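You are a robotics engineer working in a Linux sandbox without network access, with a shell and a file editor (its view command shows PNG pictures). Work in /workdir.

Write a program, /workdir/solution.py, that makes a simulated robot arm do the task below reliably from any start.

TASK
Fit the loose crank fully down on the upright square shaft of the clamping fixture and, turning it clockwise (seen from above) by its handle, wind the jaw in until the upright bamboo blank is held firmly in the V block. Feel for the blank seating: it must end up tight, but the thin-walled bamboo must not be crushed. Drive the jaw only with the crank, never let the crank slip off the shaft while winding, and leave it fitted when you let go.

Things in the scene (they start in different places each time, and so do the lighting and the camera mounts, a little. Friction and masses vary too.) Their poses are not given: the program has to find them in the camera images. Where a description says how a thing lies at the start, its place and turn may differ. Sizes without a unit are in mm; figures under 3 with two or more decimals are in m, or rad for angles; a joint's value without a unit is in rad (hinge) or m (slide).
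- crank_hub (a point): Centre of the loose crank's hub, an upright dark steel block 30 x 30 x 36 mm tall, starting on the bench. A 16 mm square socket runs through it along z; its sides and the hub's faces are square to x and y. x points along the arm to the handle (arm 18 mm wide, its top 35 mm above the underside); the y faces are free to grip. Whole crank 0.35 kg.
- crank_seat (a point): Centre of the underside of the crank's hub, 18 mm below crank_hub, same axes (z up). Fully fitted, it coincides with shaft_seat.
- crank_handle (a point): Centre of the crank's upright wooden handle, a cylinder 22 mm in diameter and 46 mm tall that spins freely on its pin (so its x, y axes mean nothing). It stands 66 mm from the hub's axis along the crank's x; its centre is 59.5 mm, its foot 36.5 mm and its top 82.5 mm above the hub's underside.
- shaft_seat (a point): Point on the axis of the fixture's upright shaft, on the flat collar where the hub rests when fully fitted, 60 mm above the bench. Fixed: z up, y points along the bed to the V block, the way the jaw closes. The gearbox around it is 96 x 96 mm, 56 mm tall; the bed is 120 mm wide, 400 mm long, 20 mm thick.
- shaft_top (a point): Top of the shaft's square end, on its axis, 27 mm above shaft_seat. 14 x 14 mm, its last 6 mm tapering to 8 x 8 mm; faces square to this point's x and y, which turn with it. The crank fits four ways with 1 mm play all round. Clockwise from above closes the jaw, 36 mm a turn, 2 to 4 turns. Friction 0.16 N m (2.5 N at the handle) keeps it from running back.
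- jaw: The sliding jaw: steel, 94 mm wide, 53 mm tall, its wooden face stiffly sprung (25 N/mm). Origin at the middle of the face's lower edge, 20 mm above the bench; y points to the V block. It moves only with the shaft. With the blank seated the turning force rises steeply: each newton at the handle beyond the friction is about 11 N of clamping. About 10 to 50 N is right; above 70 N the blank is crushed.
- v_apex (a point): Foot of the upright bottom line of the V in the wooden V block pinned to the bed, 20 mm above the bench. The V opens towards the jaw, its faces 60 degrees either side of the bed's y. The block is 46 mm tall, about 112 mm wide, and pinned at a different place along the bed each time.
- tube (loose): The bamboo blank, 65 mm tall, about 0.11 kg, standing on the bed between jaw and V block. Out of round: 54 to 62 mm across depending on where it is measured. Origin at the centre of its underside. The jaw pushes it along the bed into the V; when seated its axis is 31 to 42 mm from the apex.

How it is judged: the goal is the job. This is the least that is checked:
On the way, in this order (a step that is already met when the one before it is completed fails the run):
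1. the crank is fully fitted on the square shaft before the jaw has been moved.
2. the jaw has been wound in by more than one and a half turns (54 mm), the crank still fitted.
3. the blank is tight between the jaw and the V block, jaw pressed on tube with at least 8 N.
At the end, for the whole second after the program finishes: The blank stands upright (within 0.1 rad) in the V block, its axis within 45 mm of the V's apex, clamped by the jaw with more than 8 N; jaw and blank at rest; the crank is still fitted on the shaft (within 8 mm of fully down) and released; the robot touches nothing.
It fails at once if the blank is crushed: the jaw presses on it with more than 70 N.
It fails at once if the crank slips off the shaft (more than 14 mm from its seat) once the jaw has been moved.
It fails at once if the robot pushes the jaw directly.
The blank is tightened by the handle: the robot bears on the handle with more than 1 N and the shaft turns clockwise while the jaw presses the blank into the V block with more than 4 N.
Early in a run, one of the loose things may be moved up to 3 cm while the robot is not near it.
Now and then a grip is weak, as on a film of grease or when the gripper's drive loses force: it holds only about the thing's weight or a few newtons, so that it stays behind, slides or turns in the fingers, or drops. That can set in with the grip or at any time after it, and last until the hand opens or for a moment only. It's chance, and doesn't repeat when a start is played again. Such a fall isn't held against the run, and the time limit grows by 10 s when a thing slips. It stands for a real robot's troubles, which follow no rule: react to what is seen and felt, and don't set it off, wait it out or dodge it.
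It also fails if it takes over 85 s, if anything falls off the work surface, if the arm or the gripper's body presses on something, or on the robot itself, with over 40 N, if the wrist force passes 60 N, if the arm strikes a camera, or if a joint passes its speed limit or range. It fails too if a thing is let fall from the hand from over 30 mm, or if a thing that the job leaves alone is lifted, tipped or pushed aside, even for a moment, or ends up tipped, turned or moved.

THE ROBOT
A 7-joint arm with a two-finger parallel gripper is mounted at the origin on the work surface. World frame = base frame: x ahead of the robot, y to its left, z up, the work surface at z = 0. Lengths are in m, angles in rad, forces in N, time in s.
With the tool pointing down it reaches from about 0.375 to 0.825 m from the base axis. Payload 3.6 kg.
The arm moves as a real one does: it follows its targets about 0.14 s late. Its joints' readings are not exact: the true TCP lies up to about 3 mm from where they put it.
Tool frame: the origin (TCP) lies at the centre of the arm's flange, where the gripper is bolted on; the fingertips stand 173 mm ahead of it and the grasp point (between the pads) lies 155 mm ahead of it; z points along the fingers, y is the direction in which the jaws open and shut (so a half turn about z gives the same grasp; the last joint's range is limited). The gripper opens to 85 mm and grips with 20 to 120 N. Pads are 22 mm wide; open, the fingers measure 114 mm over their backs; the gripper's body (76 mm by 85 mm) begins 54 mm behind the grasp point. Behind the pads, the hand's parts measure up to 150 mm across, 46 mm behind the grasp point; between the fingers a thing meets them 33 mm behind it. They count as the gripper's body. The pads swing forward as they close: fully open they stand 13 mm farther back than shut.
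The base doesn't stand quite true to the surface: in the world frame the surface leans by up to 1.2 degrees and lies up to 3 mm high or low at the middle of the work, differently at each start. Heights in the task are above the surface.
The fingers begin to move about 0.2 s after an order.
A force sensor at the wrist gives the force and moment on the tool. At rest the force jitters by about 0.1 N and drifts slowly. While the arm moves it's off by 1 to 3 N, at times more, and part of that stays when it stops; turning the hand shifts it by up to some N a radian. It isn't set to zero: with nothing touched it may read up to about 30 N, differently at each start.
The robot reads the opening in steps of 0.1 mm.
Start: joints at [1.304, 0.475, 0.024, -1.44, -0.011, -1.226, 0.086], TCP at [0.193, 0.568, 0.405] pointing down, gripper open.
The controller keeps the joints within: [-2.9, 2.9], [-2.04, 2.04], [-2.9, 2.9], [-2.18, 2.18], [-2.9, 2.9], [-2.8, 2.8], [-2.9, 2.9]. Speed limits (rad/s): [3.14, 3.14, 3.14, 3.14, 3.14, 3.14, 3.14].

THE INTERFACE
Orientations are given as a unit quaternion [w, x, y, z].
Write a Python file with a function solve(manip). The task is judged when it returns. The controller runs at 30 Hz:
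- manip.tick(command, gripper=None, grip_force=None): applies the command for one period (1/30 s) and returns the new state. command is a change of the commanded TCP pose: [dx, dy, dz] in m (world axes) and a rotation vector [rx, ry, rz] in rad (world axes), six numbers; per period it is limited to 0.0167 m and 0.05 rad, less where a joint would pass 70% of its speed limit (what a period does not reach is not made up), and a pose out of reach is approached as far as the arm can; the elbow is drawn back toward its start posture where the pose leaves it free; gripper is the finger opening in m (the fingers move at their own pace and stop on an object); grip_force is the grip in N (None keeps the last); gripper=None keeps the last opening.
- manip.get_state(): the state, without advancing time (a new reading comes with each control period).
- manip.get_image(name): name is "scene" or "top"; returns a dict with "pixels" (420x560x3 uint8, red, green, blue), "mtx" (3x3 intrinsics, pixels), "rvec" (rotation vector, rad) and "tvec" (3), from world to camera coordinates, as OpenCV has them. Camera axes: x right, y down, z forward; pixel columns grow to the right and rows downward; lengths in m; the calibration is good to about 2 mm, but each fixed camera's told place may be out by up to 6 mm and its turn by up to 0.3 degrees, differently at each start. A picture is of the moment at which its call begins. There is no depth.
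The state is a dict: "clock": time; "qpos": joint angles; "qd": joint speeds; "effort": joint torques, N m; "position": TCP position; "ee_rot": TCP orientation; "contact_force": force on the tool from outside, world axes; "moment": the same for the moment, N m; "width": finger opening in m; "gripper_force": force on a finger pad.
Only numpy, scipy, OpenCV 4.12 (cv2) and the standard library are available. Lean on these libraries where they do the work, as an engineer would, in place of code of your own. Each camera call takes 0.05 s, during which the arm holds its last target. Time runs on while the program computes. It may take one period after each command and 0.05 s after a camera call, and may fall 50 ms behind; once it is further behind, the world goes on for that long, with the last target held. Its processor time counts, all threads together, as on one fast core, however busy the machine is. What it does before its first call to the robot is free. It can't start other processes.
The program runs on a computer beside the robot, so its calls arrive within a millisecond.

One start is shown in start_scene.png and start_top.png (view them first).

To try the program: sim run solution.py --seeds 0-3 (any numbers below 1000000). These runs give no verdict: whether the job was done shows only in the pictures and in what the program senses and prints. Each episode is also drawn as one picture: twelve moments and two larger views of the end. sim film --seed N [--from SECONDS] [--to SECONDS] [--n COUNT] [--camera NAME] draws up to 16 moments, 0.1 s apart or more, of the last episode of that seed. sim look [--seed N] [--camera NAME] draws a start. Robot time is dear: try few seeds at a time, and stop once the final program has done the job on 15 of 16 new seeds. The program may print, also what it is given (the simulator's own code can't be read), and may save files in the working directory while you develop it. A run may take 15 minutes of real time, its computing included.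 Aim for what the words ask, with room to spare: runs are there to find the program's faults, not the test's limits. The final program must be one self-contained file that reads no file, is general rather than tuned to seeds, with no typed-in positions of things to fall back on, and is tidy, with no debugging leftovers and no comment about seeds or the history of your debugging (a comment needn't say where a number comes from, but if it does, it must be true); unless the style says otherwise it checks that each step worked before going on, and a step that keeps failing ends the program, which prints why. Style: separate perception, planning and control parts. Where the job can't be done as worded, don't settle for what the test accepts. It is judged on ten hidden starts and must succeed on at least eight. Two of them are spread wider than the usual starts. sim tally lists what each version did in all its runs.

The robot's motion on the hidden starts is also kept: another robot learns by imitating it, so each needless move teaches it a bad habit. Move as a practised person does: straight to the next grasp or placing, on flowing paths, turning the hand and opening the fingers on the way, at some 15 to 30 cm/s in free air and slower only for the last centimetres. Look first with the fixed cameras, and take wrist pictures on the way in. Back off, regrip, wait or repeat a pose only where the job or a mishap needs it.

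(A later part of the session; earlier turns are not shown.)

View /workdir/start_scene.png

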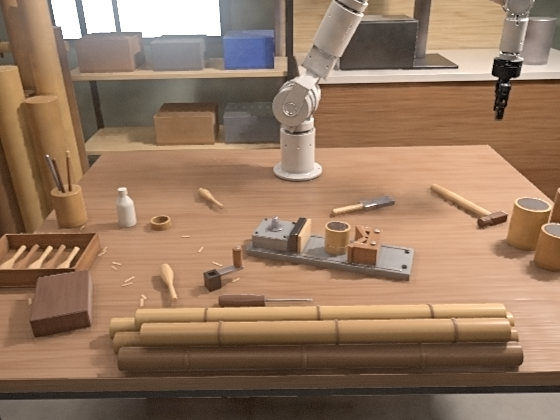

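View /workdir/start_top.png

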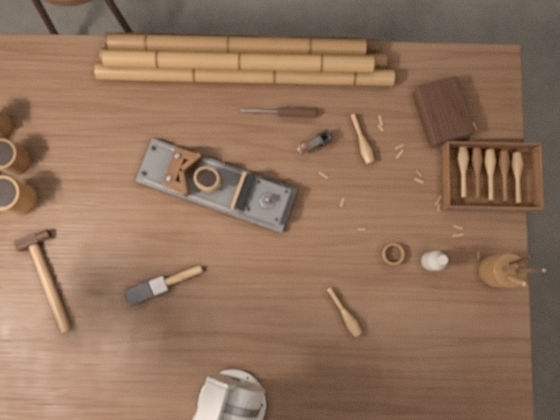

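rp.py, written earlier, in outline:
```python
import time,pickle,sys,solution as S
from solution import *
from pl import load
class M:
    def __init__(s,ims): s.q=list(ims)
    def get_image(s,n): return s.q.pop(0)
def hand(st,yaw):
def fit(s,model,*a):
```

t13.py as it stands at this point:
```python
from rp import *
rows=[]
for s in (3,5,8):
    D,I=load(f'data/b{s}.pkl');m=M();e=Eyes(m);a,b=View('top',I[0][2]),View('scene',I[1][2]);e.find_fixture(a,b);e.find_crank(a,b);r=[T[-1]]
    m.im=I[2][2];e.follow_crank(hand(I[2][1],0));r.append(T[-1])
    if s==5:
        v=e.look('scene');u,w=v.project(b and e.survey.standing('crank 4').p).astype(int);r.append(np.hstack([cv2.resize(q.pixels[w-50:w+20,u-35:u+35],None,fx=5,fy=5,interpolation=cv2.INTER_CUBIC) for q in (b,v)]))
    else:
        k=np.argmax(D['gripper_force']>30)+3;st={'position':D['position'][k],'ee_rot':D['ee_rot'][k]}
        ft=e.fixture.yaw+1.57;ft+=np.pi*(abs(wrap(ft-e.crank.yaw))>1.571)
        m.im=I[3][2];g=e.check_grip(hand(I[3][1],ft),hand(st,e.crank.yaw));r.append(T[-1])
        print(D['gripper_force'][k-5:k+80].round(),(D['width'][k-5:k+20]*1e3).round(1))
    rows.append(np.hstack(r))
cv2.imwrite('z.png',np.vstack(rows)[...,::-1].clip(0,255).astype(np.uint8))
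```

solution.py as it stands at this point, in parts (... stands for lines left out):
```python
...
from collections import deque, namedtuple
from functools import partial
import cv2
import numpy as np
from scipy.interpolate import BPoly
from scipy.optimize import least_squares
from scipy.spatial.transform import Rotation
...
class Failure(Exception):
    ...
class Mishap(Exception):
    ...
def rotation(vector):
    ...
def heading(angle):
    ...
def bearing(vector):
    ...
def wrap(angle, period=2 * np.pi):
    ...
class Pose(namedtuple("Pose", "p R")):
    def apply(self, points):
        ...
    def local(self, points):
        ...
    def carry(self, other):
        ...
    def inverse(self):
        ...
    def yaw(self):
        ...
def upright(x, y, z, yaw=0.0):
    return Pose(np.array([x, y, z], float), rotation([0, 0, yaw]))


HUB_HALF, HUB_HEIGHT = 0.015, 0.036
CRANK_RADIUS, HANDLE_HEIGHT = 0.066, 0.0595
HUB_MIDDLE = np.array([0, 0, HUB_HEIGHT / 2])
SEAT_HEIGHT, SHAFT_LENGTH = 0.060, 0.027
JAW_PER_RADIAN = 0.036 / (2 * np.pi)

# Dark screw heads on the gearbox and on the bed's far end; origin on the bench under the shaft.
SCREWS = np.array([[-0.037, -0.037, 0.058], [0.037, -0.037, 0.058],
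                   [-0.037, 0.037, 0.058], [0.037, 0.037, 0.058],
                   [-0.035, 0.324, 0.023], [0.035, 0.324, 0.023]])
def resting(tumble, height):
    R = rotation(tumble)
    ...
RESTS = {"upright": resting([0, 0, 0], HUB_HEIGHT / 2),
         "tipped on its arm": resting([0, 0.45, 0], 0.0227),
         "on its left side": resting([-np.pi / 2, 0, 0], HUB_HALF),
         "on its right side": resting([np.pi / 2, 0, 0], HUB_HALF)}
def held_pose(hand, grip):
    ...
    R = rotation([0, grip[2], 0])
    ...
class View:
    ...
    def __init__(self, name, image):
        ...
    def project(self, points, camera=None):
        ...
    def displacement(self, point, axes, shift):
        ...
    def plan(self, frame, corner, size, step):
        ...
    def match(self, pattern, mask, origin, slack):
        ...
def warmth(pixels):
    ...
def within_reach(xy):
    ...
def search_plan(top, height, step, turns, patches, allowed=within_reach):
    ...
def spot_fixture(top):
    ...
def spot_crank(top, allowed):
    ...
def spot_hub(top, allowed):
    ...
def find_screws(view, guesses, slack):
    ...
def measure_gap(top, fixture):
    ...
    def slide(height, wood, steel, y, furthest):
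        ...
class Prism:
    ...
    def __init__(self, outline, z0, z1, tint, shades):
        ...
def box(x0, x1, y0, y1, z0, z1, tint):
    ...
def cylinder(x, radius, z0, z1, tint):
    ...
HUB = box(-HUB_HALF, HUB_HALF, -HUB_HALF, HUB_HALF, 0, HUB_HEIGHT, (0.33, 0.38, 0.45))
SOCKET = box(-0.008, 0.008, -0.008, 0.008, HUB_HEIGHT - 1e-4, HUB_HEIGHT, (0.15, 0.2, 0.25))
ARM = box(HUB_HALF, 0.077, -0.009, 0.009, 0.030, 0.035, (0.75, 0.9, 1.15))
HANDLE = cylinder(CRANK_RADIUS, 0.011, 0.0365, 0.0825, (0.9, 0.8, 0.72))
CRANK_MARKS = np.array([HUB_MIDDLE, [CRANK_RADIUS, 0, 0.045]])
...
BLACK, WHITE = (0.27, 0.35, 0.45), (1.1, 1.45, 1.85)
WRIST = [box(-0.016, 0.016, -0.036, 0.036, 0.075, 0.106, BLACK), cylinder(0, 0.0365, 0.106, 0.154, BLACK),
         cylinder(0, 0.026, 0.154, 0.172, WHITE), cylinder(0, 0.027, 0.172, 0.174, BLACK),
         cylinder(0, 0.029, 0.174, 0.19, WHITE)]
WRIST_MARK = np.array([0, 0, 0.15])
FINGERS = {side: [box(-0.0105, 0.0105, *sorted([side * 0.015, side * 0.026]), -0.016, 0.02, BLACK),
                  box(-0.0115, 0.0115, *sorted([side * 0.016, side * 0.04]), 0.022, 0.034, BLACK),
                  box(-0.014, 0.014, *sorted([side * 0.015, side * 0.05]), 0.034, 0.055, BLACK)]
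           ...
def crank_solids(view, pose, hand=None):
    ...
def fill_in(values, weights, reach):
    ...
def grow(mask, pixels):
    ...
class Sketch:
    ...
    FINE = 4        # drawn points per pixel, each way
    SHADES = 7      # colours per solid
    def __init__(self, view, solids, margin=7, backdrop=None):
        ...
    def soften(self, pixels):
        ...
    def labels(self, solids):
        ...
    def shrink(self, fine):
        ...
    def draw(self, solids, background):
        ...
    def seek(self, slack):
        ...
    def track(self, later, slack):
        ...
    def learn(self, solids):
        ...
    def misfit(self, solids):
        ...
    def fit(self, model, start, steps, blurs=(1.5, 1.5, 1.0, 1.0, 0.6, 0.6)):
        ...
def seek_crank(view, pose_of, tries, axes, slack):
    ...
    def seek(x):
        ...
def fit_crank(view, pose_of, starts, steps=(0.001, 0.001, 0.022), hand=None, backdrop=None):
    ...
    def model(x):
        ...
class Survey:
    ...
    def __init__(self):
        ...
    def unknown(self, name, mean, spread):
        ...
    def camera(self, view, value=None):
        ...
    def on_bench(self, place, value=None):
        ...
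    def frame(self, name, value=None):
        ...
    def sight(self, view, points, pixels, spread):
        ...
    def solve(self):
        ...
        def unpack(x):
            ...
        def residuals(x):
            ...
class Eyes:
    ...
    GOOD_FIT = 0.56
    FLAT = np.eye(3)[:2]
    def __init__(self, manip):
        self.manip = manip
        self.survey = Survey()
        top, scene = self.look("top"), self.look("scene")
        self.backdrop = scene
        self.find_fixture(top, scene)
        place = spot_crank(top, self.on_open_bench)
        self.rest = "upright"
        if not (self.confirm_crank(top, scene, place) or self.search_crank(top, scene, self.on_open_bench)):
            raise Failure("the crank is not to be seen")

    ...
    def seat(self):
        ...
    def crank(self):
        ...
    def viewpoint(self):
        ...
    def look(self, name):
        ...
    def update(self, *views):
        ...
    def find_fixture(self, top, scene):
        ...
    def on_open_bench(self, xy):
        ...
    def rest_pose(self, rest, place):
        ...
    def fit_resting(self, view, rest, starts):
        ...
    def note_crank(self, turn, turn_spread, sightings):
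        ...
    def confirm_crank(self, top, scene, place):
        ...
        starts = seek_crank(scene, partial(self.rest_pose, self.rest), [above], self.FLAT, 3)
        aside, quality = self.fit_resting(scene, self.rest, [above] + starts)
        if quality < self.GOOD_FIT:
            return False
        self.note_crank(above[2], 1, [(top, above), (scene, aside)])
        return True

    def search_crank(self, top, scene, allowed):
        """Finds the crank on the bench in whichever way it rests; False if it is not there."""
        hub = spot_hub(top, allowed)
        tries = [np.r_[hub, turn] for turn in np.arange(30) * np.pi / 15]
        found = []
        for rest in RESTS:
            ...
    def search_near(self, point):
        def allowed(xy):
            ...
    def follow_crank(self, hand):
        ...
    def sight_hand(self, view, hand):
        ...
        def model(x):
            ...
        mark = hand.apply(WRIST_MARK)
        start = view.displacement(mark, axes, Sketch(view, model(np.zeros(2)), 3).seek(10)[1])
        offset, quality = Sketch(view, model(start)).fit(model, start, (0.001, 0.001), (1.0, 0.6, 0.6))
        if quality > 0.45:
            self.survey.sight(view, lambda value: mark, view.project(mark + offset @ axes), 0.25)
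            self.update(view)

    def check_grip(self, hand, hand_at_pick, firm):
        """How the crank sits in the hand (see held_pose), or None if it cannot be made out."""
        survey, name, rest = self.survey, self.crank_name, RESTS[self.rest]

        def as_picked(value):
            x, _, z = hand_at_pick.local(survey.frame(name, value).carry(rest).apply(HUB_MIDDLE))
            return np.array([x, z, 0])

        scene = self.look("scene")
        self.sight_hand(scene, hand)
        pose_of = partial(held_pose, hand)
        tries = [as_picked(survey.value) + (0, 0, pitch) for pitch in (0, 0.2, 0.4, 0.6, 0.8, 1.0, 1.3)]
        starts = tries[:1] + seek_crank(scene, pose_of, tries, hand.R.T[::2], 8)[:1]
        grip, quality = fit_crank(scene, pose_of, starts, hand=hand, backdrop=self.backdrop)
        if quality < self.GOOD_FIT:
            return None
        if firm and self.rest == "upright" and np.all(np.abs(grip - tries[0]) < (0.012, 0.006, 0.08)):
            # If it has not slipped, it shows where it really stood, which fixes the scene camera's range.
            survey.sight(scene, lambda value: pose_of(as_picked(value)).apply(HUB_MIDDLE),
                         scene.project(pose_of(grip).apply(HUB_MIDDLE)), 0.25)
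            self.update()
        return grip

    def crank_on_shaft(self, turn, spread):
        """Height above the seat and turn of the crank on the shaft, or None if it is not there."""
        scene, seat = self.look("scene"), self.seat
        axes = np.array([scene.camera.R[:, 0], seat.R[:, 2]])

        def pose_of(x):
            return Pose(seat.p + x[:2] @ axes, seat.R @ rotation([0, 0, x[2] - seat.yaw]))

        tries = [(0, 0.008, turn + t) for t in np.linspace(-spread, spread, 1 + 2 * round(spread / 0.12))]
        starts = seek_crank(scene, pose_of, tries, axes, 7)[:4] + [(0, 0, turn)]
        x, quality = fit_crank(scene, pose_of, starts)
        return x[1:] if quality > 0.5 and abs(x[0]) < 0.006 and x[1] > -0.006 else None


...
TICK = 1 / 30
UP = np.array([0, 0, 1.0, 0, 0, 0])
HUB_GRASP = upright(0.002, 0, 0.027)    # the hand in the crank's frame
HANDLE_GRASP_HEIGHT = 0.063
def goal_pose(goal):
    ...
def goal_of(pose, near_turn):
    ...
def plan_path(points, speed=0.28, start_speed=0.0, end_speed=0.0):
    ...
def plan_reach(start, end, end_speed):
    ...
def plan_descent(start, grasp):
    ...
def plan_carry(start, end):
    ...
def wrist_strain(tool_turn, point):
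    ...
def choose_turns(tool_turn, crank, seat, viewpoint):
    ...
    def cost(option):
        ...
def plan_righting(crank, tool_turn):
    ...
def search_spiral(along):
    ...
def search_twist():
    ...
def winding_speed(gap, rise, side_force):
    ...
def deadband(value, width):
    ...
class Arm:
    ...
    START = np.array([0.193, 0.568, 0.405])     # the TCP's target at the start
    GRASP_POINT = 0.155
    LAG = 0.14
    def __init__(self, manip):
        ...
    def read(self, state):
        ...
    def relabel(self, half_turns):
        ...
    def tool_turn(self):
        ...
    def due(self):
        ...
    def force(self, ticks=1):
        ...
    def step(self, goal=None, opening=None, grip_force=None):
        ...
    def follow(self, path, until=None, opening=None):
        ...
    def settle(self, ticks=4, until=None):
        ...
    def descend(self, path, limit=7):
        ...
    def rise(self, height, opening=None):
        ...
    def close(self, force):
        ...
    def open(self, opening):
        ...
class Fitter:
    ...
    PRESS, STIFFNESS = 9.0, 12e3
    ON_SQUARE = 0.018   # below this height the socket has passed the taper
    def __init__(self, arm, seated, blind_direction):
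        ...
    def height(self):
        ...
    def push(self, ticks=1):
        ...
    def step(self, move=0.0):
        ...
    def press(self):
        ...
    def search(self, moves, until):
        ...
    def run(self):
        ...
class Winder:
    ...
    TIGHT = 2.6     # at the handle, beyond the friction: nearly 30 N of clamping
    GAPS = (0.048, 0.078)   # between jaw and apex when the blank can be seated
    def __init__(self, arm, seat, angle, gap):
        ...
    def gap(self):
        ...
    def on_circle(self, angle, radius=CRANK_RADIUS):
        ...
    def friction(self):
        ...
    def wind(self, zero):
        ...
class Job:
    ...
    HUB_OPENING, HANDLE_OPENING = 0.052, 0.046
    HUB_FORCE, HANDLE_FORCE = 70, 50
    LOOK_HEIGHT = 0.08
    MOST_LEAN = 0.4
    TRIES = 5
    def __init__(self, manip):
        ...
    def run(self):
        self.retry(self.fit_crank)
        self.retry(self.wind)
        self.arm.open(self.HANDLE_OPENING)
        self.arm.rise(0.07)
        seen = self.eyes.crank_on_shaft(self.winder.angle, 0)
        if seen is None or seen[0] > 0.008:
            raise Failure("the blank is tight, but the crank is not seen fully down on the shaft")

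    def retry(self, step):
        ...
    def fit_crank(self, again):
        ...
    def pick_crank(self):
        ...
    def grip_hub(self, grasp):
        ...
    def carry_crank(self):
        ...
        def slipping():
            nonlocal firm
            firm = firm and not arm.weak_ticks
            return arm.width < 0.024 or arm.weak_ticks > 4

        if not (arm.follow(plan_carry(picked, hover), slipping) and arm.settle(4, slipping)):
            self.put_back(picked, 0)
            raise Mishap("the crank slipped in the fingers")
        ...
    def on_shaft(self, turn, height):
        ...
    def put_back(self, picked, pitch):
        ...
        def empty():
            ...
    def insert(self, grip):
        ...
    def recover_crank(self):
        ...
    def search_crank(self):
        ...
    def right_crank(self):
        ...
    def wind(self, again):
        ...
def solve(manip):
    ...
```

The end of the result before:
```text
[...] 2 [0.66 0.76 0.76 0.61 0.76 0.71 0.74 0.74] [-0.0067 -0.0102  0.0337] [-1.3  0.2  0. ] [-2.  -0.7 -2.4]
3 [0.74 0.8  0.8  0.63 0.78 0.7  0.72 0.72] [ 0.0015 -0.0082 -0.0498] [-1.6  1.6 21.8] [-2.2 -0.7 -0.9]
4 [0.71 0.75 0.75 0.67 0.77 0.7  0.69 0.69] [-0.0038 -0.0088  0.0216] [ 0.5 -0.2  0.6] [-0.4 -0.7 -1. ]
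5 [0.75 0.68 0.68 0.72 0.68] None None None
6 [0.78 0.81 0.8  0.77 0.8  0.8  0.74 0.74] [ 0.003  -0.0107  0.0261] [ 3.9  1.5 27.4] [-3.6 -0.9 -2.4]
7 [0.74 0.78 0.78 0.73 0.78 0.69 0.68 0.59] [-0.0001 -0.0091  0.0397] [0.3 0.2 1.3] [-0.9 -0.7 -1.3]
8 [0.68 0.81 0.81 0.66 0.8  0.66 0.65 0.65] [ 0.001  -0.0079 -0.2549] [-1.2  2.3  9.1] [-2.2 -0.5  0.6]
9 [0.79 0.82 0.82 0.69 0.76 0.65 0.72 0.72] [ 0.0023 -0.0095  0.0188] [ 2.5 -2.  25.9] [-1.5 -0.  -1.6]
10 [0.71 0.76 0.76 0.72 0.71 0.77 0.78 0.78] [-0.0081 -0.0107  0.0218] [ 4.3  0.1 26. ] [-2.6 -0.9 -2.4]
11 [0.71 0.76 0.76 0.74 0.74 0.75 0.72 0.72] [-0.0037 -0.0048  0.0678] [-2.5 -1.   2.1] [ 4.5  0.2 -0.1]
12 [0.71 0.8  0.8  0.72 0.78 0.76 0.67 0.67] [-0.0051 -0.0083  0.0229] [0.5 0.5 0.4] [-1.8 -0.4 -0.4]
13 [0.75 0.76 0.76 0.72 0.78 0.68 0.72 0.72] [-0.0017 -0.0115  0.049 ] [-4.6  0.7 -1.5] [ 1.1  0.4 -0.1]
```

```bash
cd /workdir; cat > cal.py <<'E'
from rp import *
import glob
runs=[]
for f in [f'data/b{s}.pkl' for s in range(14) if s not in (5,8)]+sorted(glob.glob('data/c*.pkl') and glob.glob('data/c[0-9]*.pkl')):
    e,g,p,_=replay(f)
    if g is None: continue
    runs.append((f,e,p if abs(p[2]-e.seat.p[2])<.004 else None))
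orig=S.least_squares;last=[]
def ls(*a,**k):
    k['ftol']=1e-5;r=orig(*a,**k);last.append(r.fun);return r
S.least_squares=ls
def cost(g,show=False):
    g=g/1e3;A=S.SCREWS
    A[:4,0]=np.sign(A[:4,0])*g[0];A[:2,1]=-g[1];A[2:4,1]=g[2];A[4:,0]=[-g[3],g[3]];A[4:,1]=g[4];A[:4,2]=g[5];A[4:,2]=g[6]
    o=[]
    for f,e,p in runs:
        e.survey.solve();o.append(last[-1])
        if p is not None:
            o.append((p-e.seat.p)/[.0015,.001,.0008])
            if show: print(f,((p-e.seat.p)*1e3).round(1),last[-1][24:len(last[-1])-24].round(1))
    return np.concatenate(o)
x0=np.array([37,37,37,35,324,58,23.]);print((cost(x0,1)**2).sum())
x=x0
for i in range(2):
    f0=cost(x);J=np.stack([(cost(x+d)-f0)/.5 for d in np.eye(7)*.5],1);x=x-np.linalg.lstsq(J,f0,rcond=None)[0];print(x,np.sqrt(np.diag(np.linalg.inv(J.T@J))))
print((cost(x,1)**2).sum())
E
export OMP_NUM_THREADS=1 OPENBLAS_NUM_THREADS=1; python3 cal.py
```

```text
data/b0.pkl [-1.5  0.4  0.8] [-0.3 -0.2 -0.   0.  -0.1 -0.6 -0.2  0.   0.7 -0.3 -0.1 -0.3  0.1  0.3 -0.9  0.7]
data/b1.pkl [0.8 2.1 2.5] [ 0.2  0.  -0.3  0.3  0.2  0.2 -0.3  0.5 -0.2 -0.3 -0.  -0.8 -0.3 -0.8 -0.2  0.8  0.5  0.6]
data/b2.pkl [-1.3  0.2  0. ] [-0.5  0.3  0.  -0.2 -0.5  0.4  0.1 -0.4 -0.2 -0.7 -0.8 -0.8 -0.3 -1.2 -0.   1.8  0.9  0.5]
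data/b4.pkl [ 0.5 -0.2  0.6] [-0.4  0.3  0.4 -0.5 -0.5 -0.   0.5 -0.3  0.1 -0.5 -0.4 -0.2  0.1 -0.4 -0.2  0.9  0.2  0.3]
data/b7.pkl [0.3 0.2 1.3] [-0.   0.1  0.   0.  -0.   0.2  0.   0.2  0.  -0.5  0.1 -0.2 -0.1 -0.1 -0.2  1.1  0.1 -0.1]
data/b11.pkl [-2.5 -1.   2.1] [-0.2  0.3 -0.5 -0.3 -0.4  0.4 -0.2 -1.   0.5  0.2 -0.7 -0.  -0.6  0.1 -0.4  0.3  1.1  0.4]
data/b12.pkl [0.4 0.5 0.4] [ 0.1 -0.3  0.9  0.5 -0.2 -0.1  1.7  0.9 -0.2  0.3 -0.6 -1.   1.5  0.   0.1 -0.3 -0.5  0.4]
data/b13.pkl [-4.6  0.7 -1.5] [-0.1 -0.2 -0.2  0.1 -0.3 -0.4 -0.1  0.1 -0.6  0.1  0.  -0.4 -0.   0.4  0.3  0.2]
327.8029267435295
[ 36.8913  37.7399  37.0477  35.1932 323.9812  56.8809  20.7264] [0.1181 0.365  0.3723 0.1426 0.4096 0.3311 0.6773]
[ 36.8787  37.7746  37.0902  35.1949 323.9912  56.8508  20.6334] [0.1165 0.3684 0.3784 0.1438 0.4132 0.33   0.6713]
data/b0.pkl [-0.4  0.1  0.5] [-0.4 -0.2  0.1 -0.1  0.  -0.6 -0.3 -0.1  0.7 -0.2  0.1 -0.2 -0.1  0.2 -1.   0.6]
data/b1.pkl [1.1 1.7 1.7] [ 0.2 -0.  -0.2  0.3  0.2  0.1 -0.2  0.4 -0.1 -0.3 -0.  -0.7 -0.4 -0.7 -0.3  0.7  0.5  0.7]
data/b2.pkl [-0.8 -0.  -0.4] [-0.6  0.2  0.1 -0.3 -0.5  0.4  0.  -0.7 -0.1 -0.8 -0.7 -0.6 -0.3 -1.3 -0.1  1.6  0.8  0.5]
data/b4.pkl [ 0.9 -0.5  0.1] [-0.4  0.1  0.5 -0.6 -0.5 -0.1  0.5 -0.6  0.2 -0.5 -0.3 -0.1  0.1 -0.4 -0.4  0.7  0.2  0.4]
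data/b7.pkl [ 0.7 -0.1  0.8] [-0.   0.1 -0.  -0.1 -0.  -0.  -0.   0.1  0.2 -0.5  0.1 -0.1 -0.2  0.1 -0.3  0.9  0.  -0. ]
data/b11.pkl [-1.6 -1.5  1.6] [-0.3  0.3 -0.4 -0.4 -0.3  0.3 -0.4 -1.2  0.5  0.3 -0.6  0.  -0.6  0.  -0.5  0.1  1.   0.5]
data/b12.pkl [ 1.1  0.2 -0.1] [ 0.1 -0.5  0.9  0.4 -0.2 -0.4  1.7  0.8 -0.1  0.4 -0.7 -1.1  1.5  0.1  0.  -0.5 -0.4  0.5]
data/b13.pkl [-3.3  0.  -2. ] [-0.1 -0.2 -0.2  0.1 -0.3 -0.6 -0.   0.1 -0.6  0.1 -0.  -0.5  0.   0.5  0.3  0.1]
292.7247558254841
```

```bash
cd /workdir; sed -i 's/, 0\.058\]/, 0.057]/g; s/0.324, 0.023/0.324, 0.021/g' solution.py
cat > spy.py <<'E'

np.set_printoptions(precision=4,suppress=True,linewidth=200)
LOG=[]
def _spy(cls,name,show):
    f=getattr(cls,name)
    def g(s,*a,**k):
        r=f(s,*a,**k); t=show(s,r,*a)
        if t is not None: print('  ',name,*t)
        return r
    setattr(cls,name,g)
_spy(Eyes,'check_grip',lambda s,r,*a:(r,a[2]))
_spy(Eyes,'crank_on_shaft',lambda s,r,*a:(r,a[0]))
_spy(Eyes,'search_crank',lambda s,r,*a:(r,s.rest,s.crank.p))
_spy(Arm,'close',lambda s,r,*a:(round(s.clock,1),round(r,4)))
_spy(Fitter,'search',lambda s,r,*a:(round(s.arm.clock,1),round(s.height,4)))
_fi=Fitter.__init__
def _init(s,arm,seated,b): s.seated=seated; s.t0=arm.clock; _fi(s,arm,seated,b)
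Fitter.__init__=_init
_spy(Fitter,'run',lambda s,r:(r,round(s.arm.clock-s.t0,1),'s, off',((s.arm.hand.p-s.seated[:3])*1e3).round(1)))
_spy(Winder,'wind',lambda s,r,z:(round(s.arm.clock,1),'gap %.4f of %.4f friction %.2f median %.2f final %.2f peak %.2f'%(s.gap,s.first_gap,s.friction(),np.median(s.pulls),np.mean(s.pulls[-4:]),np.convolve(s.pulls[-30:],np.ones(4)/4,'valid').max())))
_ws=winding_speed
_wf=Winder.friction
def _fr(s):
    r=_wf(s);f=s.arm.force()-s._z;LOG.append([s.arm.clock,s.gap,s.pulls[-1],r,0,f@heading(s.angle),f[2],np.linalg.norm(s.arm.goal[:3]-s.arm.due)/.14,*s.centre[:2],0,0]);return r
Winder.friction=_fr
_ww=Winder.wind
def _w(s,z): s._z=z;return _ww(s,z)
Winder.wind=_w
E
cat > go.sh <<'E'
cat solution.py spy.py $2 log.py > dev.py; sim run dev.py --seeds $1 | grep -v 'printed:' | sed 's/(forces smoothed[^)]*)//'
E
bash go.sh 3,5,6,8,9,10
```

```text
seed 3: ran (22.98 s, 0.6 s of it while the program computed)
  peaks : {'wrist_N': 24.18, 'joint_speed': 0.47}
       close 5.9 0.0292
       check_grip [ 0.002  -0.0094  0.0248] True
       run True 1.9 s, off [ 0.4  0.1 -0.7]
       close 11.1 0.0208
       wind 20.6 gap 0.0600 of 0.1480 friction 2.51 median 2.81 final 5.59 peak 5.59
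       crank_on_shaft [ -0.0008 -13.5617] -13.625463529296706
    The blank is clamped and the crank is left fitted.
    log 4d69ae
seed 5: ran (22.07 s, 0.52 s of it while the program computed)
  peaks : {'wrist_N': 20.18, 'joint_speed': 0.26}
       close 5.2 0.0289
       check_grip [-0.0053 -0.0099  0.0382] True
       run True 1.8 s, off [ 0.4  0.1 -0.1]
       close 10.4 0.0208
       wind 19.7 gap 0.0595 of 0.1460 friction 2.33 median 2.77 final 5.33 peak 5.33
       crank_on_shaft [ -0.0011 -13.5239] -13.554128408665296
    The blank is clamped and the crank is left fitted.
    log 1468ce
seed 6: ran (26.4 s, 0.63 s of it while the program computed)
  peaks : {'wrist_N': 14.47, 'joint_speed': 0.32}
       close 5.8 0.0289
       check_grip [ 0.0031 -0.0108  0.02  ] True
       run True 1.9 s, off [ 0.  -0.   0.1]
       close 11.2 0.0208
    13.8 s: the crank is stiff well before the blank can have seated
       crank_on_shaft [-0.0011 -5.936 ] -5.791554154876125
       close 16.2 0.0209
       wind 24.1 gap 0.0595 of 0.1570 friction 2.93 median 2.90 final 5.66 peak 5.76
       crank_on_shaft [ -0.0002 -18.2834] -18.416155236906167
    The blank is clamped and the crank is left fitted.
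    log a1a009
seed 8: ran (24.55 s, 0.57 s of it while the program computed)
  peaks : {'wrist_N': 11.81, 'joint_speed': 0.32}
       close 5.7 0.0292
       check_grip [-0.001  -0.0078  0.0225] True
       run True 2.0 s, off [1.  0.3 0.7]
       close 12.4 0.0208
       wind 22.2 gap 0.0587 of 0.1470 friction 1.13 median 2.66 final 4.15 peak 4.15
       crank_on_shaft [-0.002  -9.9755] -10.06593231511019
    The blank is clamped and the crank is left fitted.
    log bc5794
seed 9: ran (26.13 s, 0.62 s of it while the program computed)
  peaks : {'wrist_N': 10.95, 'joint_speed': 0.27}
       close 5.7 0.029
       check_grip [ 0.0026 -0.0109  0.0722] False
       search 10.8 -0.0023
       run True 3.4 s, off [-3.2 -0.9 -2.3]
       close 12.4 0.0208
       wind 23.8 gap 0.0572 of 0.1690 friction 3.20 median 3.14 final 6.15 peak 6.16
       crank_on_shaft [ -0.0023 -21.0723] -21.163437149624738
    The blank is clamped and the crank is left fitted.
    log 32e0df
seed 10: ran (14.14 s, 0.89 s of it while the program computed)
  peaks : {'wrist_N': 25.34, 'joint_speed': 0.26}
    5.3 s: a finger landed on something
    7.1 s: a finger landed on something
    9.0 s: a finger landed on something
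    10.8 s: a finger landed on something
    12.7 s: a finger landed on something
    Stopped: 5 tries failed; in the last, a finger landed on something
    log c71c48
seed 3 drawn, picture: /workdir/pics/film_35_3.png
seed 5 drawn, picture: /workdir/pics/film_35_5.png
seed 6 drawn, picture: /workdir/pics/film_35_6.png
seed 8 drawn, picture: /workdir/pics/film_35_8.png
seed 9 drawn, picture: /workdir/pics/film_35_9.png
seed 10 drawn, picture: /workdir/pics/film_35_10.png
6 run
```

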